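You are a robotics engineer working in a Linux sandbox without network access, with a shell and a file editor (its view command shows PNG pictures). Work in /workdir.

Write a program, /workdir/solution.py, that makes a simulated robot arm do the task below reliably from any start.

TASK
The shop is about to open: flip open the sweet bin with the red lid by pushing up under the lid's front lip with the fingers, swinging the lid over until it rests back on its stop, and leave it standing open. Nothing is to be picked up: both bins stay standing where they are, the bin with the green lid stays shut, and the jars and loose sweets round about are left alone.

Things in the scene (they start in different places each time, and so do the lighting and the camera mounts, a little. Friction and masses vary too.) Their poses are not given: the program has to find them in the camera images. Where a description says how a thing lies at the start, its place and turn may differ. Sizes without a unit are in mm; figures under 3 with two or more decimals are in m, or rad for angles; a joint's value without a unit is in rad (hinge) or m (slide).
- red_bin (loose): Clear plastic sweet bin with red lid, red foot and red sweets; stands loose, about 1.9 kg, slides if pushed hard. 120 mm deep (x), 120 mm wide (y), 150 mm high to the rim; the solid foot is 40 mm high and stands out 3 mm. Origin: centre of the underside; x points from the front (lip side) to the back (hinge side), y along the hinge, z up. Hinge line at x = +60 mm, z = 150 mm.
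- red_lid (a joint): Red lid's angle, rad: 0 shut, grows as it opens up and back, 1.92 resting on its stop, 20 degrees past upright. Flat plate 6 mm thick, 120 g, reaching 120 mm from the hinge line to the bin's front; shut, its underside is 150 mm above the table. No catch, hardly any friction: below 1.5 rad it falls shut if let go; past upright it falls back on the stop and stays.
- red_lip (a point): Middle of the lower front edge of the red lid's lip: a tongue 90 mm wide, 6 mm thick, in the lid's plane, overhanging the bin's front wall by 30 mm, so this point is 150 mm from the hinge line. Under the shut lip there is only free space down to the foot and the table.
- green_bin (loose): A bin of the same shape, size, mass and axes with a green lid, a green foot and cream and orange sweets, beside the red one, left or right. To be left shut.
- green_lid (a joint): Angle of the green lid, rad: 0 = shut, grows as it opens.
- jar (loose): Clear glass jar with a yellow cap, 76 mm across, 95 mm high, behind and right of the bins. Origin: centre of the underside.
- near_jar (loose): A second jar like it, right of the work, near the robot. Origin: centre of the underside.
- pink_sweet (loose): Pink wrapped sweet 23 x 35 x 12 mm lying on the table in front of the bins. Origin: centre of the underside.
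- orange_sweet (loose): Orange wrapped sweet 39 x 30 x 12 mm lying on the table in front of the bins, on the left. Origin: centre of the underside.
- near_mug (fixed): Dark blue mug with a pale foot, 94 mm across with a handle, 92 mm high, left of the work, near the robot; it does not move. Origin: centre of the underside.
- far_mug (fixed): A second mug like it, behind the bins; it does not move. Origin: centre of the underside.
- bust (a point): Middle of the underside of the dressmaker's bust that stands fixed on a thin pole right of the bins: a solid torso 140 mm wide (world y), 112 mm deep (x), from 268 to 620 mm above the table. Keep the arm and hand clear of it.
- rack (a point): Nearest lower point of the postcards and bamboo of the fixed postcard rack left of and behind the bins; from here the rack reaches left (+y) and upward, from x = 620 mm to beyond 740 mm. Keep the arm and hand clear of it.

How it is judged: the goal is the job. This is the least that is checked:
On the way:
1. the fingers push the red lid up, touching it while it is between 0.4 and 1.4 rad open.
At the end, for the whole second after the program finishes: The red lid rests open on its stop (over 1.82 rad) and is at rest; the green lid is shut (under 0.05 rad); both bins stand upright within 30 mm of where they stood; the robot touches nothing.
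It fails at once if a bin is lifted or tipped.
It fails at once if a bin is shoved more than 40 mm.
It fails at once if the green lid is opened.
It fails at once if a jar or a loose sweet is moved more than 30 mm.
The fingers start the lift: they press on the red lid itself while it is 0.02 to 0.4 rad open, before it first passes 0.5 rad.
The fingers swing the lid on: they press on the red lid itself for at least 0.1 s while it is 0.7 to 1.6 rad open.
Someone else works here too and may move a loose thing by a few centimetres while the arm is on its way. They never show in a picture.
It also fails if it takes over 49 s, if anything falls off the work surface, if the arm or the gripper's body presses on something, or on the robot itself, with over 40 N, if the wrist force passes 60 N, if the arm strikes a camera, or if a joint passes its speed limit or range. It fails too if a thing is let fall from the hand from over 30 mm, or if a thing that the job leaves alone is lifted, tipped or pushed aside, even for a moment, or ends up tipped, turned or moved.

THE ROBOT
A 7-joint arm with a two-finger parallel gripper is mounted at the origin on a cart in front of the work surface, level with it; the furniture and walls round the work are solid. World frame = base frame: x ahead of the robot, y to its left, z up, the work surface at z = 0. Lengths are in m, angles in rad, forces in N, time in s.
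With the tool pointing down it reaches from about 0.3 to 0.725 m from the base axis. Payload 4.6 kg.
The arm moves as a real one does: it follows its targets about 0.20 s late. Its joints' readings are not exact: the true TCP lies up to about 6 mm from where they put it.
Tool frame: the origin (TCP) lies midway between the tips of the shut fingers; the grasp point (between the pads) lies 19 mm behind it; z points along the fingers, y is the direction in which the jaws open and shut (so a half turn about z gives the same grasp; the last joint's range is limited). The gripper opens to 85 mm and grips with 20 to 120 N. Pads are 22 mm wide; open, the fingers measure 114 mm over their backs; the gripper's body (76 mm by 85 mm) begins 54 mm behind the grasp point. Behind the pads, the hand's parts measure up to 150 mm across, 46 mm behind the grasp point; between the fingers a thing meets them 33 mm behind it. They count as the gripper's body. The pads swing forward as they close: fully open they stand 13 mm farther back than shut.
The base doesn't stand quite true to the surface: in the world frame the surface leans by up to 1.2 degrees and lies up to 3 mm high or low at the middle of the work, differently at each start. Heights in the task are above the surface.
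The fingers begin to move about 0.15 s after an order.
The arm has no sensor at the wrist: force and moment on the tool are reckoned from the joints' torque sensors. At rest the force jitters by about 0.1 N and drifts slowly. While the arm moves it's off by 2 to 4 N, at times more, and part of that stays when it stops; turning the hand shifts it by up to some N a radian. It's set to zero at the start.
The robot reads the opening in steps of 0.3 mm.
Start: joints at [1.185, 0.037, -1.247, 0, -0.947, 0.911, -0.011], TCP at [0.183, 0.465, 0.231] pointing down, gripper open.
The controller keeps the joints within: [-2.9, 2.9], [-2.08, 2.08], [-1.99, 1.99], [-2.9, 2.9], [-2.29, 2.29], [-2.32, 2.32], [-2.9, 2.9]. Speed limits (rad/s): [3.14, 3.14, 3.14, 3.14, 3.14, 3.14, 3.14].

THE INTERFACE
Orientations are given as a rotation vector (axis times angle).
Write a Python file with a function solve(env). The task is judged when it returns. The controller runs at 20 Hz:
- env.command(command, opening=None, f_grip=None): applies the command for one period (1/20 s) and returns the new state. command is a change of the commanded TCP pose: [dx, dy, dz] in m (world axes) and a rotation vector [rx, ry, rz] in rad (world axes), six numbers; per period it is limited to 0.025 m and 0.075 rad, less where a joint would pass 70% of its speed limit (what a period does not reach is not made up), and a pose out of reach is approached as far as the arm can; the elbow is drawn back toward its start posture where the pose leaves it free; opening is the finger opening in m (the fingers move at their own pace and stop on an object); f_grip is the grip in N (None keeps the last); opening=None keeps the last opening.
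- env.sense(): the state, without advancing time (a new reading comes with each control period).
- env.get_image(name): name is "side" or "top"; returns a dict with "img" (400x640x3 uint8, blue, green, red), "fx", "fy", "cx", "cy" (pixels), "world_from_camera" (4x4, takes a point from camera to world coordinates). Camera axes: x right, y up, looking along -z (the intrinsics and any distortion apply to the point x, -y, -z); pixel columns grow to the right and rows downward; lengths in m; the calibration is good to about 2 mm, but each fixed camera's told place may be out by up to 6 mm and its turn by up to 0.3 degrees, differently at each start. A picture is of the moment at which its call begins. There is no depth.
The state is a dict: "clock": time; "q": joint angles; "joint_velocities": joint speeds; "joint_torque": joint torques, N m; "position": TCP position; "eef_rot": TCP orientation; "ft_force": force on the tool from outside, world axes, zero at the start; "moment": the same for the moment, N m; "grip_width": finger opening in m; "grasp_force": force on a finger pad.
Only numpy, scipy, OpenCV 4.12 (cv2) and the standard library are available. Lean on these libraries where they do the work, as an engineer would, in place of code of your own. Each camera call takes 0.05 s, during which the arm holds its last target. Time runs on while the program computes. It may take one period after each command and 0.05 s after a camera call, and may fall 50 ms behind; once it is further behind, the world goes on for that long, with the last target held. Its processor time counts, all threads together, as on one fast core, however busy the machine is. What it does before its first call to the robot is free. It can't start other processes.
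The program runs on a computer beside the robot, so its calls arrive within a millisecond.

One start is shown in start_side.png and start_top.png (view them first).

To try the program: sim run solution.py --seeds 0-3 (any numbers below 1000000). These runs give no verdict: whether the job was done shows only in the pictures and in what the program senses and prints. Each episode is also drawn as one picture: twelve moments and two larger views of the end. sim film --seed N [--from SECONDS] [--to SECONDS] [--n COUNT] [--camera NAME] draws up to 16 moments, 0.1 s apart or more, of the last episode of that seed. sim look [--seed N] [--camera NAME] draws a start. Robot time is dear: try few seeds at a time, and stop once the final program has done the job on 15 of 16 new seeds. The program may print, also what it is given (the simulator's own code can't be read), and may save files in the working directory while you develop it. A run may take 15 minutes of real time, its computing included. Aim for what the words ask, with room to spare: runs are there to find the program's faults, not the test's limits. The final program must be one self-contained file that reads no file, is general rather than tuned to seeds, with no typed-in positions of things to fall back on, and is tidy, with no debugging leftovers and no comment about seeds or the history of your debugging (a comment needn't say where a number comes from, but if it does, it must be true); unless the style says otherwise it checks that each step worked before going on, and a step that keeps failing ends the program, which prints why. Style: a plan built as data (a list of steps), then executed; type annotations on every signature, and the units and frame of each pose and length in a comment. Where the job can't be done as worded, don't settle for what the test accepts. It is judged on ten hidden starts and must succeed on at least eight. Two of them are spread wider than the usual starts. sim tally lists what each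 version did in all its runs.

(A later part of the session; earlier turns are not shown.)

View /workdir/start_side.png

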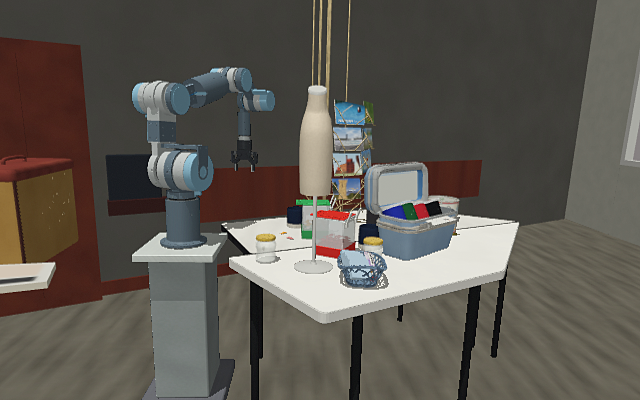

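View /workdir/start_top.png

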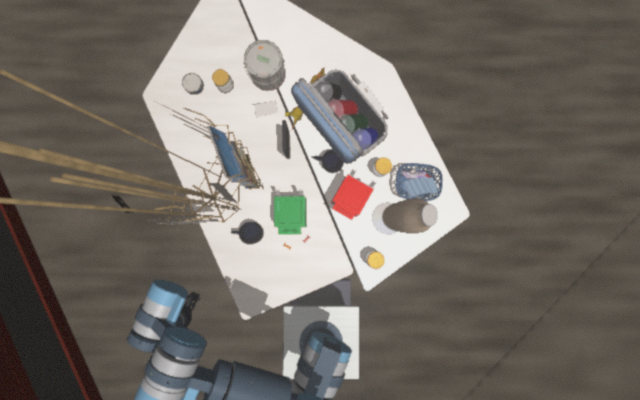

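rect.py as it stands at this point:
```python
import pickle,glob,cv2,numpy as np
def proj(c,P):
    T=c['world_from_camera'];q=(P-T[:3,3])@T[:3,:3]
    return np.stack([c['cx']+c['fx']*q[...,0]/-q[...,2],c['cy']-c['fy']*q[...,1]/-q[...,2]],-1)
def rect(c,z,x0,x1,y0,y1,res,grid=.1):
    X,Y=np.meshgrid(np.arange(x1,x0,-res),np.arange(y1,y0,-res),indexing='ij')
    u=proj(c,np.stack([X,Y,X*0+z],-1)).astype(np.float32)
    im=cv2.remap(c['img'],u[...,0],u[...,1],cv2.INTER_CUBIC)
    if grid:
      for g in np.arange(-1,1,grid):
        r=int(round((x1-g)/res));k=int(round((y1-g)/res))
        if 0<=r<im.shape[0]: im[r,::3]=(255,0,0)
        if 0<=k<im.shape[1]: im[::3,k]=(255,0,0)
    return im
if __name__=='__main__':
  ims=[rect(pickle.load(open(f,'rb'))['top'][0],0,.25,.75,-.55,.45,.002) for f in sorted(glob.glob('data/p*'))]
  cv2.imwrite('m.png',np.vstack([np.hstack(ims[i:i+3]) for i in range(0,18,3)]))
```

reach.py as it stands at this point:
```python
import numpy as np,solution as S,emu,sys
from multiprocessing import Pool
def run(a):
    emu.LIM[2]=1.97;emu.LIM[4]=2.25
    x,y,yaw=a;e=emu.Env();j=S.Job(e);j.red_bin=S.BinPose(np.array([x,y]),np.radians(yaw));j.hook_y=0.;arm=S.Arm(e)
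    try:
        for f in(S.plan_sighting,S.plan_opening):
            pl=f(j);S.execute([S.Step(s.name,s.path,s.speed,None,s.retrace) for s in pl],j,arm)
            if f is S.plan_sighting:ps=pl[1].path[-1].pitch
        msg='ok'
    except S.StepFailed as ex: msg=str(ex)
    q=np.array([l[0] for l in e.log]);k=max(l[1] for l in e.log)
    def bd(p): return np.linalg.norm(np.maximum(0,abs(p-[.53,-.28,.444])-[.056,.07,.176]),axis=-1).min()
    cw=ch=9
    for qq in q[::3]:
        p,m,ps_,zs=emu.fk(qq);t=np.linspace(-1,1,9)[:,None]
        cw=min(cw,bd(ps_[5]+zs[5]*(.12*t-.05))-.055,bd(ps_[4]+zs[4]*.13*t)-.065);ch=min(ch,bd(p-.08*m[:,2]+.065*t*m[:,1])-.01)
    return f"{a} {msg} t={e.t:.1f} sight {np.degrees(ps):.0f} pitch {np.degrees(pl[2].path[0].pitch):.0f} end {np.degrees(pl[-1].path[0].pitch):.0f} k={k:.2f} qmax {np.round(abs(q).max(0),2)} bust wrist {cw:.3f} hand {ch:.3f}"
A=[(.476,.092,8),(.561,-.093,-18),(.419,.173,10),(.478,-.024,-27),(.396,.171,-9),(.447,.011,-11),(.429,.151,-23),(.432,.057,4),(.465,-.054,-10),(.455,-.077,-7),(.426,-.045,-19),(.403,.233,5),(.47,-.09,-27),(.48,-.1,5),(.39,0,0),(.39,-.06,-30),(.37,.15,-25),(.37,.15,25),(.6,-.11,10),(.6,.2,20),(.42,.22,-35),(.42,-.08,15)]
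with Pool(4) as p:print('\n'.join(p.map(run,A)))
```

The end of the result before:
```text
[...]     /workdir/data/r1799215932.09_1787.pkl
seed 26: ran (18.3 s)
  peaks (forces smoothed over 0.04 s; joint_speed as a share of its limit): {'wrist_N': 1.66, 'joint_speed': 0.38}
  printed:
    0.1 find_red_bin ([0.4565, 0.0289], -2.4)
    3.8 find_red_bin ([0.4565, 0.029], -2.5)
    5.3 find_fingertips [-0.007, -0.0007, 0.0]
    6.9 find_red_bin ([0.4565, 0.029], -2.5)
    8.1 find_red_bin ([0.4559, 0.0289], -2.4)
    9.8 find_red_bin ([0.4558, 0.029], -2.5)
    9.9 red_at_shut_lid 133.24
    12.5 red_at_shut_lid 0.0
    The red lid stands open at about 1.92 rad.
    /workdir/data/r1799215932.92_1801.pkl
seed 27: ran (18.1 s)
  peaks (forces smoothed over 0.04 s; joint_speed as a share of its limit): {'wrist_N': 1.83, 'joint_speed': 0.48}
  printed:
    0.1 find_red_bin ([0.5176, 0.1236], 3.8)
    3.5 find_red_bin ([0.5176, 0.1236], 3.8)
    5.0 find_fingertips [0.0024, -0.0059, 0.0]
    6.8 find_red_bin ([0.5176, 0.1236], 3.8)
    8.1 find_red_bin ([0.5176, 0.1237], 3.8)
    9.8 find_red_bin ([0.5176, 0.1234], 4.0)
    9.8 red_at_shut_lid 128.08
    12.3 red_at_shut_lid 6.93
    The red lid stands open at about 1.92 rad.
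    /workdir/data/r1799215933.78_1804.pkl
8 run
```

```bash
cd /workdir; cat > diff.py <<'E'
import pickle,glob,cv2,numpy as np,sys
from rect import rect
T=[]
for f in sorted(glob.glob('data/r*')):
    r=pickle.load(open(f,'rb'));a=r['im'][0][2];b=r['im'][-2][2]
    A,B=[rect(c,.1,.28,.82,-.36,.36,.0023,0) for c in(a,b)]
    T.append(np.hstack([B,np.clip(128+(B.astype(int)-A),0,255).astype(np.uint8)]))
    F=np.array([s['ft_force'] for c,s in r['s']]);q=np.array([s['q'] for c,s in r['s']]);print(f,abs(q).max(0).round(2),np.linalg.norm(F,axis=1).max().round(1))
while len(T)%3:T.append(T[0]*0)
cv2.imwrite('m.png',np.vstack([np.hstack(T[i:i+3]) for i in range(0,len(T),3)]))
E
python3 diff.py; sim film --seed 23 --from 10 --to 17 --n 12 --camera top
```

View /workdir/m.png

```text
data/r1799215904.87_1752.pkl [1.46 0.7  1.99 1.17 2.24 0.91 1.63] 5.4
data/r1799215905.55_1754.pkl [1.18 0.9  1.99 0.58 2.17 1.1  0.68] 4.3
data/r1799215907.77_1753.pkl [1.18 0.9  1.99 0.97 2.26 1.18 1.19] 6.4
data/r1799215909.80_1756.pkl [1.18 0.76 1.99 1.07 2.25 1.12 1.31] 3.4
data/r1799215930.95_1784.pkl [1.18 0.69 1.99 1.14 2.1  0.91 1.47] 4.3
data/r1799215932.09_1787.pkl [1.18 0.91 1.99 0.89 2.25 1.15 1.08] 4.6
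data/r1799215932.92_1801.pkl [1.18 0.87 1.99 0.52 2.19 1.15 0.61] 3.3
data/r1799215933.78_1804.pkl [1.18 0.77 1.99 0.78 2.13 1.2  0.91] 4.4
picture: /workdir/pics/part_0_23.png
```

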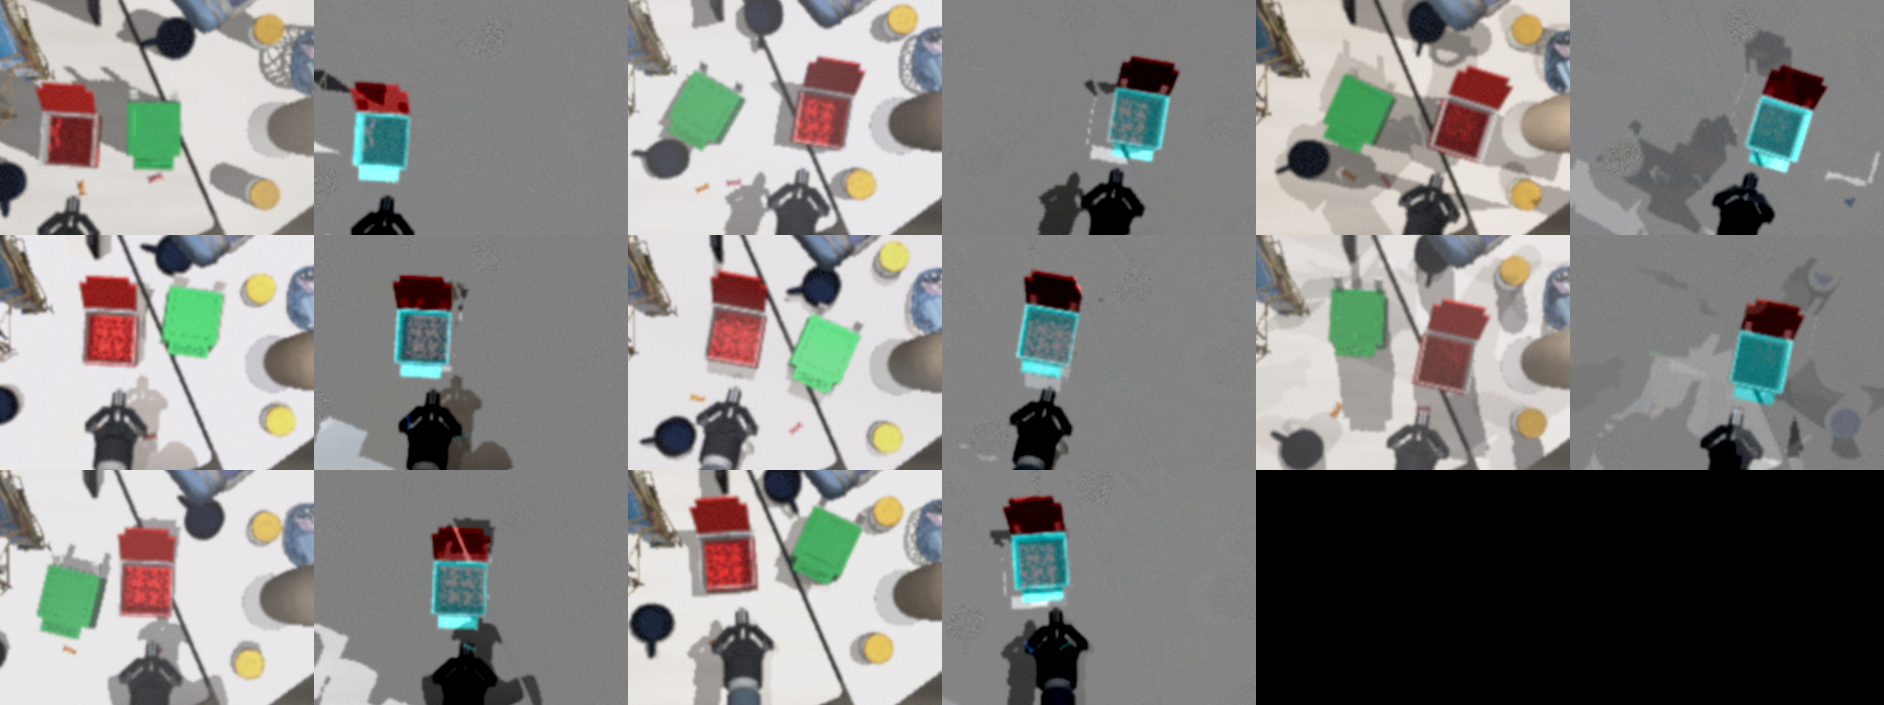

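View /workdir/pics/part_0_23.png

```bash
cd /workdir; cat solution.py; python3 - <<'E'
import pickle,glob,numpy as np,cv2,solution as S
from scipy.spatial.transform import Rotation as R
om=cv2.minMaxLoc
def mm(x):
    r=om(x);print('score %.3f'%r[1],end=' ');return r
cv2.minMaxLoc=mm
for f in sorted(glob.glob('data/r*')):
    r=pickle.load(open(f,'rb'));n,st,c=r['im'][2]
    class E:
        def sense(s):return st
    S.find_fingertips(c,S.sensed_hand(E()))
    out=[]
    for n,st,c in r['im'][:6]:
        if n=='top' and c is not r['im'][2][2]:
            b=S.find_red_bin(c);out.append('%.2f/%.3f'%(np.mean(S.outline_distance(b.from_world(S.blob_outline(c,2)))<.004),S.shift_from_green(c,b)))
    print(out,max(abs(s['q'][2]) for c,s in r['s']))
E
```

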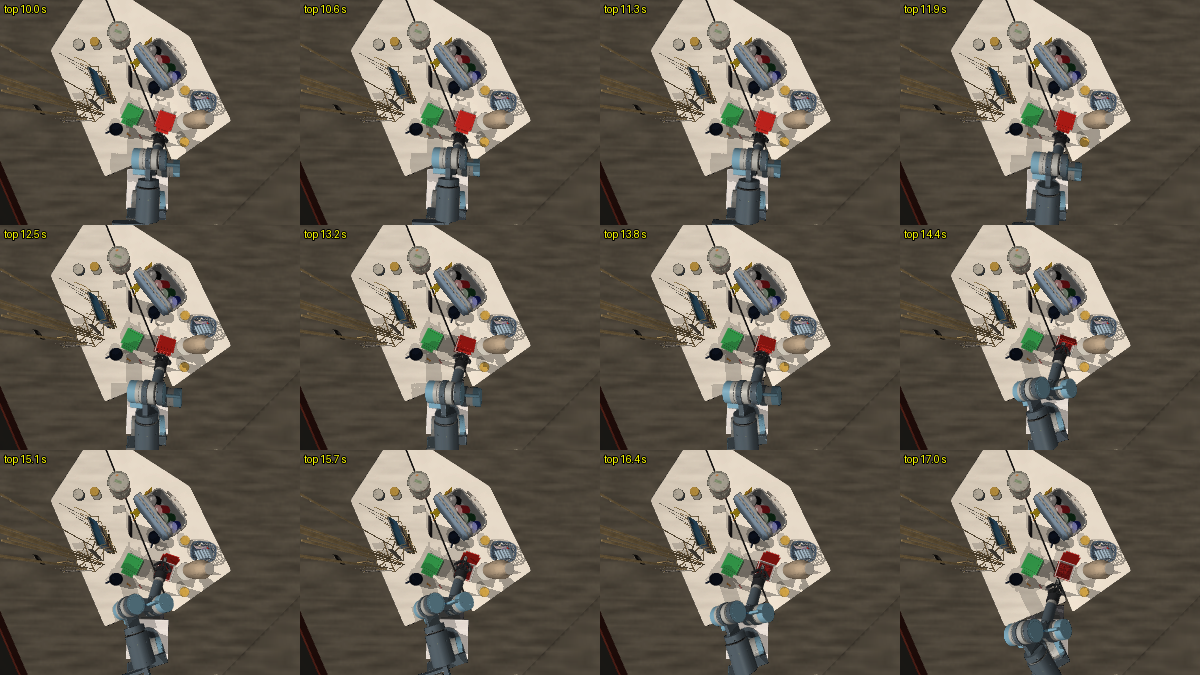

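```text
"""Flip open the sweet bin with the red lid.

The shut fingers go under the lid's lip from the front, carry it round the hinge past
upright, and withdraw. The lid is found in the top camera. The fingertips are sighted in
the same camera, so the errors of the camera's mount and of the arm's readings cancel.

Lengths are in m, angles in rad, times in s and forces in N throughout. Frames:
  world  the robot's base: x ahead, y left, z up, the work surface at z = 0.
  bin    origin on the surface below the middle of the shut lip's front edge,
         x toward the hinge, y along the hinge, z up.
"""
from __future__ import annotations

from dataclasses import dataclass, field
from typing import Any, Callable

import cv2
import numpy as np
from scipy.ndimage import map_coordinates
from scipy.optimize import least_squares
from scipy.spatial.transform import Rotation, Slerp

Array = np.ndarray
Picture = dict[str, Any]

# The lid (m, bin frame).
RIM_Z = 0.150                 # height of the hinge and of the shut lid's underside
LID_THICKNESS = 0.006
LID_TOP_Z = RIM_Z + LID_THICKNESS
LID_LENGTH = 0.150            # from the lip's edge to the hinge
LID_OUTLINE = np.array([[0.0, -0.045], [0.03, -0.045], [0.03, -0.06], [0.15, -0.06],
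                        [0.15, 0.06], [0.03, 0.06], [0.03, 0.045], [0.0, 0.045]])
ACROSS = np.array([0.0, 1.0, 0.0])   # along the hinge
RED, GREEN = 2, 1             # colour channels

# The robot.
PERIOD = 0.05                 # s
LAG_PERIODS = 4               # the arm follows its target this many periods late
SHOULDER = np.array([0.0, 0.0, 0.295])   # m, world
WRIST_TO_TCP = 0.368          # m, from the last bending joint along the tool
# The arm can fold behind the hand if the line of the fingers passes the shoulder by either
# of these distances (m): overhead, or, for a hand turned well sideways, in any direction.
FOLD_OVERHEAD = 0.275
FOLD_ANYWHERE = 0.315
PAD_HALF_WIDTH = 0.011        # m, from the TCP to the fingertips' upper edge
TIP_HALF_SPAN = 0.011         # m, half the width across the two shut fingertips
HAND_HALF_SPAN = 0.075        # m, half the width across the knuckles

# The motion.
HOOK_DEPTH = 0.015            # m (bin x), the most the fingertips go under the lip
HOOK_ON_PAD = 0.030           # m from the tips along the pads, the most the lip may land
LIP_GAP = 0.013               # m between the lip's edge and the pads on the way in
SAFE_Z = 0.205                # m (world), fingertip height that clears both shut lids
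HOOK_SHIFT = 0.025            # m (bin y), the most the fingers leave the middle of the lip
SWING_SHIFT = 0.035           # m (bin y), the same on the wider plate behind the lip
LIFT_ANGLE = 0.7              # rad, lid angle at which the lift is checked
RELEASE_ANGLE = 1.80          # rad, lid angle from which it settles on its stop
FORCE_LIMIT = 14.0            # N, change of force within a move that stops it
TRACKING_LIMIT = 0.015        # m, distance from the path that stops a move
MAX_TRIES = 5
LAST_TRY_START = 30.0         # s, a later try could not finish in time


class StepFailed(Exception):
    """A step did not have its effect; the message says what was found instead."""


# ---------------------------------------------------------------- geometry

@dataclass(frozen=True)
class BinPose:
    origin: Array             # (x, y) of the bin frame, m, world
    yaw: float                # rad, from world x to bin x

    def to_world(self, points: Array) -> Array:
        """Points (..., 3) in m, from the bin frame to the world."""
        return points @ self._turn().T + np.append(self.origin, 0.0)

    def from_world(self, points: Array) -> Array:
        """Points (..., 3) in m, from the world to the bin frame."""
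        return (points - np.append(self.origin, 0.0)) @ self._turn()

    def _turn(self) -> Array:
        return Rotation.from_euler("z", self.yaw).as_matrix()


@dataclass(frozen=True)
class HandPose:
    """The shut hand with its jaws' direction level."""
    tip: Array                # middle of the fingertips' upper edge, m, world
    yaw: float                # rad, heading of the fingers about world z
    pitch: float              # rad, slope of the fingers below level

    def rotation(self) -> Rotation:
        """World from tool."""
        return Rotation.from_euler("ZYX", [self.yaw, self.pitch - np.pi / 2, np.pi])

    def tcp(self) -> Array:
        """TCP position, m, world."""
        return self.tip - self.rotation().apply([PAD_HALF_WIDTH, 0.0, 0.0])


def reachable_pitch(tip: Array, yaw: float, wanted: float) -> float:
    """Least pitch from `wanted` up that the arm can fold to with the tips at `tip` (m, world)."""
    pitches = np.arange(wanted, np.pi / 2, 0.005)
    fingers = np.column_stack([np.cos(pitches) * np.cos(yaw), np.cos(pitches) * np.sin(yaw),
                               -np.sin(pitches)])
    ray = tip - SHOULDER
    anywhere = np.linalg.norm(np.cross(fingers, ray), axis=1)
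    overhead = np.hypot(*ray[:2]) * np.sin(pitches) + ray[2] * np.cos(pitches)
    cramped = np.flatnonzero(((overhead < FOLD_OVERHEAD) & (anywhere < FOLD_ANYWHERE))[:-1])
    return float(pitches[cramped[-1] + 1]) if cramped.size else wanted


def lip_edge(angle: float) -> Array:
    """Middle of the lip's lower front edge (m, bin frame) at a lid angle (rad)."""
    return np.array([LID_LENGTH * (1 - np.cos(angle)), 0.0, RIM_Z + LID_LENGTH * np.sin(angle)])


def downhill(slope: float) -> Array:
    """Unit vector (bin frame) toward the back of the bin, `slope` rad below level."""
    return np.array([np.cos(slope), 0.0, -np.sin(slope)])


# ---------------------------------------------------------------- vision

def project(picture: Picture, points: Array) -> Array:
    """Pixels (..., 2) as (column, row) of points (..., 3) in m, world."""
    pose = np.asarray(picture["world_from_camera"])
    x, y, z = np.moveaxis((points - pose[:3, 3]) @ pose[:3, :3], -1, 0)
    return np.stack([picture["cx"] - picture["fx"] * x / z,
                     picture["cy"] + picture["fy"] * y / z], axis=-1)


def back_project(picture: Picture, pixels: Array, height: float) -> Array:
    """Points (n, 3) in m, world, where the rays of pixels (n, 2) meet z = height (m)."""
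    pose = np.asarray(picture["world_from_camera"])
    rays = np.column_stack([(pixels[:, 0] - picture["cx"]) / picture["fx"],
                            (picture["cy"] - pixels[:, 1]) / picture["fy"],
                            -np.ones(len(pixels))]) @ pose[:3, :3].T
    return pose[:3, 3] + rays * (height - pose[2, 3]) / rays[:, 2:]


def colour_excess(picture: Picture, channel: int) -> Array:
    """By how many grey levels one channel exceeds both others, per pixel."""
    image = picture["img"].astype(np.float32)
    return image[..., channel] - np.delete(image, channel, axis=2).max(axis=2)


def sample(image: Array, picture: Picture, points: Array) -> Array:
    """Values of `image`, which is aligned with `picture`, at points (..., 3) in m, world."""
    columns, rows = np.moveaxis(project(picture, points), -1, 0)
    return map_coordinates(image, [rows, columns], order=1)


def level_grid(xs: Array, ys: Array, height: float) -> Array:
    """Points (len(xs), len(ys), 3) in m on the plane z = height, in the frame of xs and ys."""
    x, y = np.meshgrid(xs, ys, indexing="ij")
    return np.stack([x, y, np.full_like(x, height)], axis=-1)


def blob_outline(top: Picture, channel: int) -> Array:
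    """Outline (n, 3) of the largest patch of a colour within reach; m, world, at lid height."""
    excess = colour_excess(top, channel)
    _, labels, stats, centres = cv2.connectedComponentsWithStats((excess > 35).astype(np.uint8))
    x, y, _ = back_project(top, centres, LID_TOP_Z).T
    within_reach = (x > 0.25) & (np.hypot(x, y) < 0.8) & (np.abs(y) < x)
    areas = np.where(within_reach, stats[:, cv2.CC_STAT_AREA], 0)
    areas[0] = 0
    if areas.max() < 300:
        raise StepFailed(f"no {'red' if channel == RED else 'green'} lid in the top picture")
    label = int(areas.argmax())
    blob = labels == label
    left, upper, width, height = stats[label, :4]
    corner = np.maximum([left - 3, upper - 3], 0)
    crop = np.s_[corner[1]:upper + height + 3, corner[0]:left + width + 3]
    near_blob = cv2.dilate(blob[crop].astype(np.uint8), np.ones((5, 5), np.uint8))
    zoom = 4
    fine = cv2.resize(excess[crop] * near_blob, None, fx=zoom, fy=zoom)
    inside = (fine > 0.45 * np.median(excess[blob])).astype(np.uint8)
    contours, _ = cv2.findContours(inside, cv2.RETR_EXTERNAL, cv2.CHAIN_APPROX_NONE)
    pixels = (max(contours, key=len)[::4, 0] + 0.5) / zoom - 0.5 + corner
    return back_project(top, pixels, LID_TOP_Z)


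def outline_distance(points: Array) -> Array:
    """Distance (m) from each point (n, 3; m, bin frame) to the shut lid's outline."""
    edges = np.roll(LID_OUTLINE, -1, axis=0) - LID_OUTLINE
    offsets = points[:, None, :2] - LID_OUTLINE
    along = np.clip((offsets * edges).sum(axis=2) / (edges ** 2).sum(axis=1), 0.0, 1.0)
    return np.linalg.norm(offsets - along[..., None] * edges, axis=2).min(axis=1)


def find_red_bin(top: Picture) -> BinPose:
    """Fit the shut lid's outline to the red patch; the pose is as the top camera sees it."""
    outline = blob_outline(top, RED)

    def misfit(pose: Array) -> Array:
        return outline_distance(BinPose(pose[:2], pose[2]).from_world(outline))

    centre, _, degrees = cv2.minAreaRect(outline[:, :2].astype(np.float32))
    yaws = np.radians(degrees) + np.pi / 2 * np.arange(-2, 2)
    guesses = [np.append(centre - LID_LENGTH / 2 * np.array([np.cos(yaw), np.sin(yaw)]), yaw)
               for yaw in yaws if np.cos(yaw) > 0.0]
    fits = [least_squares(misfit, guess, loss="cauchy", f_scale=0.002, x_scale=[1, 1, 10],
                          max_nfev=25) for guess in guesses]
    best = min(fits, key=lambda fit: fit.cost)
    if np.mean(best.fun < 0.004) < 0.7:
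        raise StepFailed("the red patch does not have the shape of the shut lid")
    return BinPose(best.x[:2], float(best.x[2]))


def shift_from_green(top: Picture, red_bin: BinPose) -> float:
    """Place on the lip (m, bin y) at which the knuckles keep away from the green lid."""
    x, y, _ = red_bin.from_world(blob_outline(top, GREEN)).T
    beside_hand = y[x < 0.03]
    if beside_hand.size == 0:
        return 0.0
    nearest = beside_hand[np.abs(beside_hand).argmin()]
    lacking = HAND_HALF_SPAN + 0.025 - abs(nearest)
    return float(-np.sign(nearest) * np.clip(lacking, 0.0, HOOK_SHIFT))


def find_fingertips(top: Picture, hand: HandPose) -> Array:
    """Where the top camera sees the tips, held over the red lid, less hand.tip (m, world)."""
    cell, search = 0.001, 22   # m; cells
    xs, ys = np.arange(-14, 13), np.arange(-22, 23)
    finger = np.outer(np.clip(0.5 - xs, 0, 1), np.abs(ys) * cell <= TIP_HALF_SPAN)
    template = cv2.GaussianBlur(finger.astype(np.float32), (0, 0), 3.0,
                                borderType=cv2.BORDER_REPLICATE)
    frame = BinPose(hand.tip[:2], hand.yaw)
    # As a share of the brightness, the lid's red is much the same in the hand's shadow.
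    redness = colour_excess(top, RED) / (top["img"].sum(axis=2, dtype=np.float32) + 10.0)
    patch = sample(redness, top, frame.to_world(level_grid(
        cell * np.arange(xs[0] - search, xs[-1] + search + 1),
        cell * np.arange(ys[0] - search, ys[-1] + search + 1), hand.tip[2])))
    scores = cv2.matchTemplate(-patch, template, cv2.TM_CCOEFF_NORMED)
    _, score, _, (column, row) = cv2.minMaxLoc(scores)
    shift = np.array([row - search, column - search, 0])
    if score < 0.85 or np.abs(shift).max() >= search:
        raise StepFailed(f"the fingertips do not show against the lid (match {score:.2f})")
    return frame.to_world(cell * shift) - frame.to_world(np.zeros(3))


def red_at_shut_lid(side: Picture, red_bin: BinPose) -> float:
    """Mean excess of red (grey levels) where the side camera sees the shut lid's front half."""
    place = level_grid(np.linspace(0.01, 0.07, 13), np.linspace(-0.04, 0.04, 9), LID_TOP_Z)
    return float(sample(colour_excess(side, RED), side, red_bin.to_world(place)).clip(0).mean())


def open_lid_angle(top: Picture, red_bin: BinPose) -> float:
    """Angle (rad) of a lid past upright, from how far behind the hinge its red reaches."""
    angles = np.arange(1.66, 2.2, 0.005)
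    edges = np.array([lip_edge(a) + LID_THICKNESS * downhill(a - np.pi / 2) for a in angles])
    widths = np.outer(np.linspace(-0.025, 0.025, 7), ACROSS)
    red = sample(colour_excess(top, RED), top, red_bin.to_world(edges[:, None] + widths)).mean(1)
    peak = int(red.argmax())
    if red[peak] < 20.0:
        raise StepFailed("no open lid shows behind the hinge")
    return float(angles[peak + np.argmax(red[peak:] < red[peak] / 2)])


# ---------------------------------------------------------------- motion

def sensed_hand(env: Any) -> HandPose:
    """The hand's pose by the arm's own readings."""
    state = env.sense()
    tool = Rotation.from_rotvec(state["eef_rot"])
    upper_side, fingers = tool.apply([[1.0, 0.0, 0.0], [0.0, 0.0, 1.0]])
    forward = upper_side + fingers
    return HandPose(state["position"] + PAD_HALF_WIDTH * upper_side,
                    float(np.arctan2(forward[1], forward[0])),
                    float(np.arctan2(-fingers[2], np.hypot(*fingers[:2]))))


class Arm:
    """Moves the shut hand along paths and remembers the way back."""

    def __init__(self, env: Any) -> None:
        self.env = env
        self.trail: list[HandPose] | None = None   # poses passed close to the lid, if any

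    def rest(self, seconds: float) -> None:
        for _ in range(round(seconds / PERIOD)):
            self.env.command(np.zeros(6), opening=0.0)

    def move(self, path: list[HandPose], speed: float, guarded: bool = True) -> None:
        """Go through `path` at a mean `speed` (m/s) and stop; fail on a bump or off the path."""
        state = self.env.sense()
        force_before = np.array(state["ft_force"])
        knots = np.array([state["position"]] + [pose.tcp() for pose in path])
        turns = Rotation.concatenate([Rotation.from_rotvec(state["eef_rot"])]
                                     + [pose.rotation() for pose in path])
        # Turning is paced by the travel it causes at the wrist.
        legs = np.maximum(np.linalg.norm(np.diff(knots, axis=0), axis=1),
                          WRIST_TO_TCP * (turns[1:] * turns[:-1].inv()).magnitude())
        marks = np.append(0.0, np.cumsum(legs + 1e-6))
        count = max(int(marks[-1] / speed / PERIOD), 6)
        progress = marks[-1] * (1 - np.cos(np.linspace(0.0, np.pi, count + 1))) / 2
        places = np.column_stack([np.interp(progress, marks, axis) for axis in knots.T])
        rotations = Slerp(marks, turns)(np.minimum(progress, marks[-1]))
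        commands = np.hstack([np.diff(places, axis=0),
                              (rotations[1:] * rotations[:-1].inv()).as_rotvec()])
        trail_before = self.trail
        for i, command in enumerate(commands, start=1):
            state = self.env.command(command, opening=0.0)
            if trail_before is not None:
                self.trail = trail_before + path[:np.searchsorted(marks[1:], progress[i], "right")]
            force = np.linalg.norm(state["ft_force"] - force_before)
            recent = places[max(i - 2 * LAG_PERIODS, 0):i + 1]
            astray = np.linalg.norm(recent - state["position"], axis=1).min()
            if guarded and force > FORCE_LIMIT:
                raise StepFailed(f"the hand met a force of {force:.0f} N")
            if guarded and astray > TRACKING_LIMIT:
                raise StepFailed(f"the hand is {astray * 1000:.0f} mm off its path")
        self.rest(2 * LAG_PERIODS * PERIOD)

    def arrive(self, pose: HandPose) -> None:
        """Make up what the controller left undone of the way to `pose`, or fail."""
        for _ in range(3):
            error = np.linalg.norm(self.env.sense()["position"] - pose.tcp())
            if error < 0.002:
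                return
            self.move([pose], 0.08)
        raise StepFailed(f"the hand stays {error * 1000:.0f} mm short of its goal")

    def back_out(self) -> None:
        """Retrace the trail, which also lowers a half raised lid gently."""
        self.rest(2 * LAG_PERIODS * PERIOD)
        if self.trail:
            self.move(self.trail[::-1], 0.12, guarded=False)
        self.trail = None


# ---------------------------------------------------------------- checks

@dataclass
class Job:
    """What is known of the scene. Poses are as the top camera sees them."""
    env: Any
    red_bin: BinPose = field(init=False)
    hook_y: float = field(init=False)          # m, bin y, where the fingers take the lip
    tip_offset: Array | None = None            # seen less sensed fingertips, m, world
    red_when_shut: float = 0.0                 # red_at_shut_lid just before the lift

    def survey(self) -> None:
        top = self.env.get_image("top")
        self.red_bin = find_red_bin(top)
        self.hook_y = shift_from_green(top, self.red_bin)

    def hand_at(self, tip: Array, pitch: float) -> HandPose:
        """Pose to command for tips at `tip` (m, bin frame), at `pitch` or the least in reach."""
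        place = self.red_bin.to_world(tip)
        if self.tip_offset is not None:
            place = place - self.tip_offset
        return HandPose(place, self.red_bin.yaw, reachable_pitch(place, self.red_bin.yaw, pitch))


def check_fingers_shut(job: Job) -> None:
    width = job.env.sense()["grip_width"]
    if width > 0.004:
        raise StepFailed(f"the fingers are {width * 1000:.0f} mm apart")


def sight_fingertips(job: Job) -> None:
    check_fingers_shut(job)
    hand = sensed_hand(job.env)
    job.tip_offset = find_fingertips(job.env.get_image("top"), hand)


def check_bins_unmoved(job: Job) -> None:
    top = job.env.get_image("top")
    now = find_red_bin(top)
    shift = np.linalg.norm(now.origin - job.red_bin.origin)
    if shift > 0.004 or abs(now.yaw - job.red_bin.yaw) > 0.08:
        raise StepFailed(f"the red bin has been moved by {shift * 1000:.0f} mm")
    if abs(shift_from_green(top, now)) > abs(job.hook_y) + 0.008:
        raise StepFailed("the green bin has been moved toward the hand's way")


def check_ready_to_lift(job: Job) -> None:
    check_bins_unmoved(job)
    job.red_when_shut = red_at_shut_lid(job.env.get_image("side"), job.red_bin)


def check_lid_raised(job: Job) -> None:
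    red = red_at_shut_lid(job.env.get_image("side"), job.red_bin)
    if red > max(0.7 * job.red_when_shut, 30.0):
        raise StepFailed("the lid is still down")


def check_lid_open(job: Job) -> None:
    angle = open_lid_angle(job.env.get_image("top"), job.red_bin)
    if angle < 1.82:
        raise StepFailed(f"the lid stands at {angle:.2f} rad, short of its stop")
    print(f"The red lid stands open at about {angle:.2f} rad.")


# ---------------------------------------------------------------- plan

@dataclass(frozen=True)
class Step:
    name: str
    path: list[HandPose]
    speed: float                             # m/s, mean
    check: Callable[[Job], None] | None      # beyond arriving without a bump
    retrace: bool                            # close to the lid: on failure, leave as it came


def plan_sighting(job: Job) -> list[Step]:
    """Hold the fingertips over the red lid, where the top camera can make them out."""
    over_lid = job.hand_at(np.array([0.085, 0.0, SAFE_Z + 0.015]), np.radians(35))
    before_lid = job.hand_at(np.array([-0.05, 0.0, SAFE_Z + 0.015]), np.radians(45))
    start = np.array(job.env.sense()["position"])
    way = [before_lid]
    if np.linalg.norm(start - before_lid.tip) > 0.2:
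        # Come round the base in an arc, short of the rack.
        heading = (np.arctan2(start[1], start[0]) + np.arctan2(*before_lid.tip[1::-1])) / 2
        via = np.array([0.45 * np.cos(heading), 0.45 * np.sin(heading), SAFE_Z + 0.06])
        way.insert(0, HandPose(via, (heading + before_lid.yaw) / 2, np.radians(70)))
    return [
        Step("come before the bin", way, 0.18, check_bins_unmoved, False),
        Step("sight the fingertips", [over_lid], 0.12, sight_fingertips, True),
    ]


def plan_opening(job: Job) -> list[Step]:
    """Go under the lip along the fingers, then follow the lip's edge round the hinge."""
    hook_y = job.hook_y
    # The swing ends on the lid's side nearer the middle of the work, away from bust and rack.
    end_y = float(np.clip(-job.red_bin.to_world(lip_edge(RELEASE_ANGLE))[1],
                          -SWING_SHIFT, SWING_SHIFT))

    # One pitch, the shallowest in reach, serves the whole way in.
    pitch = job.hand_at(np.array([0.015, hook_y, 0.105]), np.radians(42)).pitch
    on_pad = min(HOOK_ON_PAD, HOOK_DEPTH / np.cos(pitch))
    touching = lip_edge(0.0) + on_pad * downhill(pitch) + hook_y * ACROSS
    hooked = touching - [0.0, 0.0, LIP_GAP / np.cos(pitch)]

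    def on_way_in(height: float) -> HandPose:
        """Pose on the line of approach with the tips at `height` (m, bin frame)."""
        return job.hand_at(hooked - (height - hooked[2]) / np.sin(pitch) * downhill(pitch), pitch)

    def carrying(angle: float) -> HandPose:
        """Pose that holds the lid at `angle` (rad).

        The pads take the lip's edge until the lid is steeper than the fingers; from then on
        the tips push its underside. The hand levels out, which keeps the wrist back from the bust.
        """
        wanted = np.interp(angle, [0.2, 1.5], [pitch, np.radians(28)])
        overlap = np.interp(angle, [0.0, 0.25, 0.5, 1.1], [on_pad, 0.9 * on_pad, on_pad, 0.038])
        edge = lip_edge(angle) + np.interp(angle, [0.6, 1.4], [hook_y, end_y]) * ACROSS
        slope = job.hand_at(edge + overlap * downhill(max(wanted, angle)), wanted).pitch
        return job.hand_at(edge + overlap * downhill(max(slope, angle)), slope)

    lift = [carrying(angle) for angle in np.linspace(0.0, LIFT_ANGLE, 8)]
    swing = [carrying(angle) for angle in np.linspace(LIFT_ANGLE, RELEASE_ANGLE, 12)[1:]]
    away = job.hand_at(np.array([-0.02, end_y, 0.29]), swing[-1].pitch)
    return [
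        Step("stand off", [on_way_in(SAFE_Z)], 0.12, check_bins_unmoved, False),
        Step("come down before the lip", [on_way_in(RIM_Z + 0.01)], 0.07, check_bins_unmoved, True),
        Step("reach under the lip", [on_way_in(hooked[2])], 0.05, check_ready_to_lift, True),
        Step("lift the lid", lift, 0.06, check_lid_raised, True),
        Step("swing the lid over", swing, 0.07, None, True),
        Step("withdraw", [away], 0.12, check_lid_open, False),
    ]


def execute(plan: list[Step], job: Job, arm: Arm) -> None:
    for step in plan:
        try:
            if not step.retrace:
                arm.trail = None
            elif arm.trail is None:
                arm.trail = [sensed_hand(job.env)]
            arm.move(step.path, step.speed)
            arm.arrive(step.path[-1])
            if step.check is not None:
                step.check(job)
        except StepFailed as failure:
            raise StepFailed(f"{step.name}: {failure}") from None


def solve(env: Any) -> None:
    job, arm = Job(env), Arm(env)
    for attempt in range(1, MAX_TRIES + 1):
        try:
            job.survey()
            if job.tip_offset is None:
                execute(plan_sighting(job), job, arm)
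            execute(plan_opening(job), job, arm)
            return
        except StepFailed as failure:
            print(f"Try {attempt} broken off - {failure}.")
            arm.back_out()
        if env.sense()["clock"] > LAST_TRY_START:
            break
    print("Giving up: the red lid could not be opened, for the reasons above.")
score 0.980 ['1.00/0.000', '1.00/0.000', '1.00/0.000', '1.00/0.000', '1.00/0.000'] 1.9891062703067781
score 0.966 ['1.00/-0.000', '1.00/-0.000', '1.00/-0.000', '1.00/-0.000', '1.00/-0.000'] 1.9881497766129517
score 0.985 ['0.99/-0.000', '0.99/-0.000', '0.99/-0.000', '0.99/-0.000', '0.99/-0.000'] 1.9891589864222554
score 0.975 ['1.00/0.000', '1.00/0.000', '1.00/0.000', '1.00/0.000', '1.00/0.000'] 1.9894388042025044
score 0.982 ['1.00/0.000', '1.00/0.000', '1.00/0.000', '1.00/0.000', '1.00/0.000'] 1.987370193022646
score 0.979 ['0.99/0.000', '1.00/0.000', '1.00/0.000', '1.00/0.000', '1.00/0.000'] 1.988876734245503
score 0.976 ['1.00/-0.000', '1.00/-0.000', '1.00/-0.000', '1.00/-0.000', '1.00/-0.000'] 1.9891599905397623
score 0.981 ['1.00/0.000', '1.00/0.000', '1.00/0.000', '1.00/0.000', '1.00/0.000'] 1.9888827267719373
```

```bash
cd /workdir; python3 - <<'E'
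s=open('solution.py').read()
s=s.replace("BinPose","LevelFrame").replace('''    origin: Array             # (x, y) of the bin frame, m, world
    yaw: float                # rad, from world x to bin x
''','''    """A frame that stands upright on the work surface, such as the bin frame."""
    origin: Array             # (x, y), m, world
    yaw: float                # rad, from world x to this frame's x
''').replace("from the bin frame to the world","from this frame to the world").replace("from the world to the bin frame","from the world to this frame")
s=s.replace("if areas.max() < 300:","if areas.max() < 100:")
s=s.replace("np.array([0.015, hook_y, 0.105])","np.array([HOOK_DEPTH, hook_y, 0.105])")
s=s.replace('"""Least pitch from `wanted` up that the arm can fold to with the tips at `tip` (m, world)."""','"""Least pitch (rad) from `wanted` up that the arm can fold to, tips at `tip` (m, world)."""')
a=s.index("        for _ in range(3):\n            error");b=s.index("    def back_out")
s=s[:a]+'''        def miss() -> float:
            return float(np.linalg.norm(self.env.sense()["position"] - pose.tcp()))

        if miss() > 0.0015:
            self.move([pose], 0.08)
        if miss() > ARRIVAL_LIMIT:
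            raise StepFailed(f"the hand stays {miss() * 1000:.0f} mm short of its goal")

'''+s[b:]
s=s.replace("MAX_TRIES = 5","ARRIVAL_LIMIT = 0.004         # m, distance from its goal at which a move counts as done\nMAX_TRIES = 5")
s=s.replace("# The lid (m, bin frame).\n","RED, GREEN = 2, 1             # colour channels\n\n# The lid (m, bin frame).\n").replace("# along the hinge\nRED, GREEN = 2, 1             # colour channels\n","# along the hinge\n")
s=s.replace("    def carrying(angle: float) -> HandPose:\n","    def carrying(angle: float) -> HandPose:\n").replace("""        overlap = np.interp(""","""        # How far the tips reach past the lip's edge (m). It eases at first so as not to wedge.
        overlap = np.interp(""")
s=s.replace("    away = job.hand_at(np.array([-0.02, end_y, 0.29]), swing[-1].pitch)","    away = job.hand_at(np.array([-0.02, end_y, 0.29]), swing[-1].pitch)   # out of the lid's arc")
s=s.replace('''    """Hold the fingertips over the red lid, where the top camera can make them out."""
''','''    """Hold the fingertips over the red lid, where the top camera can make them out.

    Places given to `hand_at` are in m in the bin frame; `start` and `via` are in m, world.
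    """
''').replace('''    """Go under the lip along the fingers, then follow the lip's edge round the hinge."""
''','''    """Go under the lip along the fingers, then follow the lip's edge round the hinge.

    All places here are in m in the bin frame.
    """
''')
s=s.replace("def execute(plan: list[Step], job: Job, arm: Arm) -> None:\n",'def execute(plan: list[Step], job: Job, arm: Arm) -> None:\n    """Do the steps in turn, checking each before the next."""\n')
s=s.replace("def solve(env: Any) -> None:\n",'def solve(env: Any) -> None:\n    """Look, plan and act; after a failed step, back out and plan afresh."""\n')
open('solution.py','w').write(s)
r=open('reach.py').read().replace("S.BinPose","S.LevelFrame").replace("emu.LIM[2]=1.97;emu.LIM[4]=2.25","emu.LIM[2]=1.98;emu.LIM[4]=2.28")
r=r[:r.index("A=[")]+'''g=np.random.default_rng(0);A=[(round(g.uniform(.37,.6),3),round(g.uniform(-.12,.25),3),round(g.uniform(-38,25))) for _ in range(240)]
with Pool(4) as p:o=p.map(run,A)
import re
print(sum(' ok ' in l for l in o),len(o))
for l in o:
    if ' ok ' not in l or float(re.search(r'k=(\\S+)',l)[1])>1 or min(map(float,l.split()[-3::2]))<.012:print(l)
'''
open('reach2.py','w').write(r)
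E
OMP_NUM_THREADS=1 python3 reach2.py
cat > fault.py <<'E'

_f=find_red_bin;_s2=solve
def solve(env):
    b=_f(env.get_image('top'));mode=0 if b.origin[1]>0 else 1
    def fake(top):
        r=_f(top);t=env.sense()['clock']
        if mode==0 and t<8.0: return LevelFrame(r.origin+[-.02,.025],r.yaw+.1)   # bin moved late
        if mode==1 and t<13.5: return LevelFrame(r.origin+[-.028,0],r.yaw)        # lip missed
        return r
    globals()['find_red_bin']=fake
    _s2(env)
E
cat solution.py devtail.py fault.py > devf.py; mv data/r* old/; sim run devf.py --seeds 22,23
```

```text
240 240
(0.587, -0.046, -6) ok t=17.2 sight 35 pitch 43 end 29 k=0.56 qmax [1.18 0.79 1.98 0.7  1.9  1.16 0.84] bust wrist 0.011 hand 0.089
seed 22: ran (23.55 s)
  peaks (forces smoothed over 0.04 s; joint_speed as a share of its limit): {'wrist_N': 1.08, 'joint_speed': 0.5}
  printed:
    0.1 find_red_bin ([0.4742, 0.1372], 2.4)
    3.4 find_red_bin ([0.4743, 0.1372], 2.4)
    5.0 find_fingertips [-0.0038, -0.0042, 0.0]
    6.6 find_red_bin ([0.4742, 0.1371], 2.4)
    7.8 find_red_bin ([0.4742, 0.1372], 2.4)
    9.6 find_red_bin ([0.4939, 0.1121], -3.3)
    Try 1 broken off - reach under the lip: the red bin has been moved by 32 mm.
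    11.4 find_red_bin ([0.4942, 0.1122], -3.3)
    12.2 find_red_bin ([0.4942, 0.1123], -3.4)
    13.4 find_red_bin ([0.4942, 0.1122], -3.4)
    15.2 find_red_bin ([0.4936, 0.1126], -3.6)
    15.2 red_at_shut_lid 99.03
    17.8 red_at_shut_lid 6.28
    The red lid stands open at about 1.91 rad.
    /workdir/data/r1799216116.53_1962.pkl
seed 23: ran (28.6 s)
  peaks (forces smoothed over 0.04 s; joint_speed as a share of its limit): {'wrist_N': 2.31, 'joint_speed': 0.37}
  printed:
    0.1 find_red_bin ([0.4087, -0.0868], -17.0)
    4.5 find_red_bin ([0.4086, -0.0866], -17.0)
    6.0 find_fingertips [-0.0027, -0.0054, 0.0]
    7.5 find_red_bin ([0.4086, -0.0866], -17.0)
    8.7 find_red_bin ([0.4085, -0.0866], -17.0)
    10.6 find_red_bin ([0.4086, -0.0866], -17.1)
    10.6 red_at_shut_lid 129.66
    13.3 red_at_shut_lid 124.91
    Try 1 broken off - lift the lid: the lid is still down.
    16.3 find_red_bin ([0.4366, -0.0867], -16.9)
    17.1 find_red_bin ([0.4367, -0.0869], -16.9)
    18.2 find_red_bin ([0.4365, -0.0867], -17.0)
    20.0 find_red_bin ([0.4366, -0.0867], -17.0)
    20.1 red_at_shut_lid 159.53
    22.7 red_at_shut_lid 0.0
    The red lid stands open at about 1.91 rad.
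    /workdir/data/r1799216118.02_1963.pkl
seed 22 drawn, picture: /workdir/pics/film_35_22.png
seed 23 drawn, picture: /workdir/pics/film_35_23.png
2 run
```

```bash
cd /workdir; sim run solution.py --seeds 100-115 | grep -v "drawn\|printed:"; for s in $(seq 100 115); do sim film --seed $s --camera top --n 2 >/dev/null; done; ls -t pics | head -34 | tr '\n' ' '; python3 -c "
import cv2,glob;print(cv2.imread(glob.glob('pics/part*_100.png')[0]).shape)"
```

```text
seed 100: ran (19.05 s)
  peaks (forces smoothed over 0.04 s; joint_speed as a share of its limit): {'wrist_N': 1.32, 'joint_speed': 0.24}
    The red lid stands open at about 1.93 rad.
seed 101: ran (18.85 s)
  peaks (forces smoothed over 0.04 s; joint_speed as a share of its limit): {'wrist_N': 1.38, 'joint_speed': 0.21}
    The red lid stands open at about 1.89 rad.
seed 102: ran (18.9 s)
  peaks (forces smoothed over 0.04 s; joint_speed as a share of its limit): {'wrist_N': 1.34, 'joint_speed': 0.2}
    The red lid stands open at about 1.93 rad.
seed 103: ran (18.2 s)
  peaks (forces smoothed over 0.04 s; joint_speed as a share of its limit): {'wrist_N': 1.15, 'joint_speed': 0.34}
    The red lid stands open at about 1.90 rad.
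seed 104: ran (19.0 s)
  peaks (forces smoothed over 0.04 s; joint_speed as a share of its limit): {'wrist_N': 1.06, 'joint_speed': 0.34}
    The red lid stands open at about 1.94 rad.
seed 105: ran (18.95 s)
  peaks (forces smoothed over 0.04 s; joint_speed as a share of its limit): {'wrist_N': 1.35, 'joint_speed': 0.4}
    The red lid stands open at about 1.93 rad.
seed 106: ran (18.15 s)
  peaks (forces smoothed over 0.04 s; joint_speed as a share of its limit): {'wrist_N': 1.73, 'joint_speed': 0.43}
    The red lid stands open at about 1.90 rad.
seed 107: ran (18.2 s)
  peaks (forces smoothed over 0.04 s; joint_speed as a share of its limit): {'wrist_N': 1.65, 'joint_speed': 0.36}
    The red lid stands open at about 1.92 rad.
seed 108: ran (19.1 s)
  peaks (forces smoothed over 0.04 s; joint_speed as a share of its limit): {'wrist_N': 2.17, 'joint_speed': 0.25}
    The red lid stands open at about 1.91 rad.
seed 109: ran (18.35 s)
  peaks (forces smoothed over 0.04 s; joint_speed as a share of its limit): {'wrist_N': 1.87, 'joint_speed': 0.38}
    The red lid stands open at about 1.90 rad.
seed 110: ran (17.95 s)
  peaks (forces smoothed over 0.04 s; joint_speed as a share of its limit): {'wrist_N': 1.74, 'joint_speed': 0.4}
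    The red lid stands open at about 1.90 rad.
seed 111: ran (18.9 s)
  peaks (forces smoothed over 0.04 s; joint_speed as a share of its limit): {'wrist_N': 1.35, 'joint_speed': 0.39}
    The red lid stands open at about 1.91 rad.
seed 112: ran (19.1 s)
  peaks (forces smoothed over 0.04 s; joint_speed as a share of its limit): {'wrist_N': 1.46, 'joint_speed': 0.23}
    The red lid stands open at about 1.91 rad.
seed 113: ran (18.9 s)
  peaks (forces smoothed over 0.04 s; joint_speed as a share of its limit): {'wrist_N': 1.41, 'joint_speed': 0.29}
    The red lid stands open at about 1.92 rad.
seed 114: ran (17.55 s)
  peaks (forces smoothed over 0.04 s; joint_speed as a share of its limit): {'wrist_N': 1.57, 'joint_speed': 0.39}
    The red lid stands open at about 1.90 rad.
seed 115: ran (18.25 s)
  peaks (forces smoothed over 0.04 s; joint_speed as a share of its limit): {'wrist_N': 1.03, 'joint_speed': 0.4}
    The red lid stands open at about 1.93 rad.
16 run
part_16_115.png part_15_114.png part_14_113.png part_13_112.png part_12_111.png part_11_110.png part_10_109.png part_9_108.png part_8_107.png part_7_106.png part_6_105.png part_5_104.png part_4_103.png part_3_102.png part_2_101.png part_1_100.png film_51_115.png film_51_114.png film_51_113.png film_51_112.png film_51_111.png film_51_110.png film_51_109.png film_51_108.png film_51_107.png film_51_106.png film_51_105.png film_51_104.png film_51_103.png film_51_102.png film_51_101.png film_51_100.png film_35_23.png film_35_22.png (450, 1200, 3)
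```

```bash
cd /workdir; python3 -c "
import cv2,glob,numpy as np
T=[]
for s in range(100,116):
    im=cv2.imread(glob.glob(f'pics/part*_{s}.png')[0]);a=im[150:330,190:410];b=im[150:330,790:1010]
    T.append(cv2.resize(np.hstack([b,np.clip(128+b.astype(int)-a,0,255).astype(np.uint8)]),None,fx=1.1,fy=1.1))
cv2.imwrite('m.png',np.vstack([np.hstack(T[i:i+4]) for i in range(0,16,4)]))"; sim tally solution.py; awk 'length>100' solution.py; grep -n "seed\|debug" solution.py
```

View /workdir/m.png

```text
version 1, probe.py: 2 runs, on seeds 0-1; peak wrist force 0 N, highest fall 0 mm, largest shift of a thing to be left alone 0 mm
version 2, probe2.py: 1 runs, on seeds 1; peak wrist force 1 N, highest fall 0 mm, largest shift of a thing to be left alone 0 mm
version 3, probe.py: 16 runs, on seeds 2-17; peak wrist force 0 N, highest fall 0 mm, largest shift of a thing to be left alone 0 mm
version 4, dev.py: 2 runs, on seeds 0-1; peak wrist force 1 N, highest fall 0 mm, largest shift of a thing to be left alone 0 mm
version 5, devt.py: 4 runs, on seeds 0,3,8,12; peak wrist force 19 N, highest fall 0 mm, largest shift of a thing to be left alone 22 mm
version 6, dev.py: 8 runs, on seeds 20-27; peak wrist force 2 N, highest fall 0 mm, largest shift of a thing to be left alone 0 mm
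version 7, devf.py: 2 runs, on seeds 22-23; peak wrist force 2 N, highest fall 0 mm, largest shift of a thing to be left alone 0 mm
version 8, solution.py as it stands: 16 runs, on seeds 100-115; peak wrist force 2 N, highest fall 0 mm, largest shift of a thing to be left alone 0 mm
```

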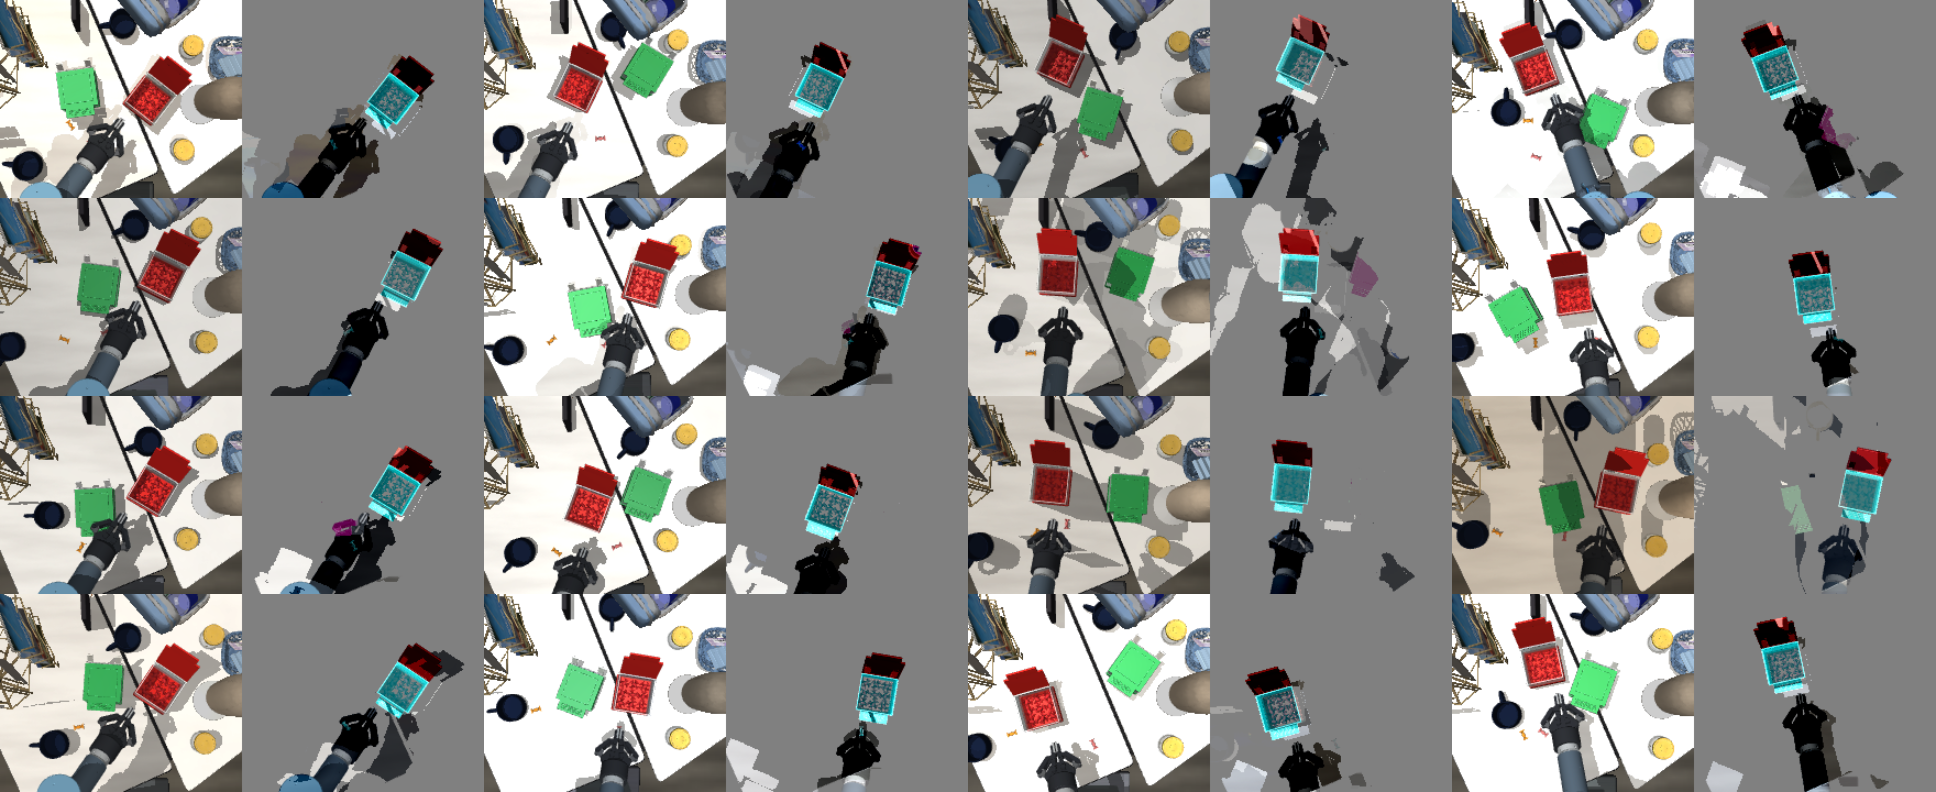

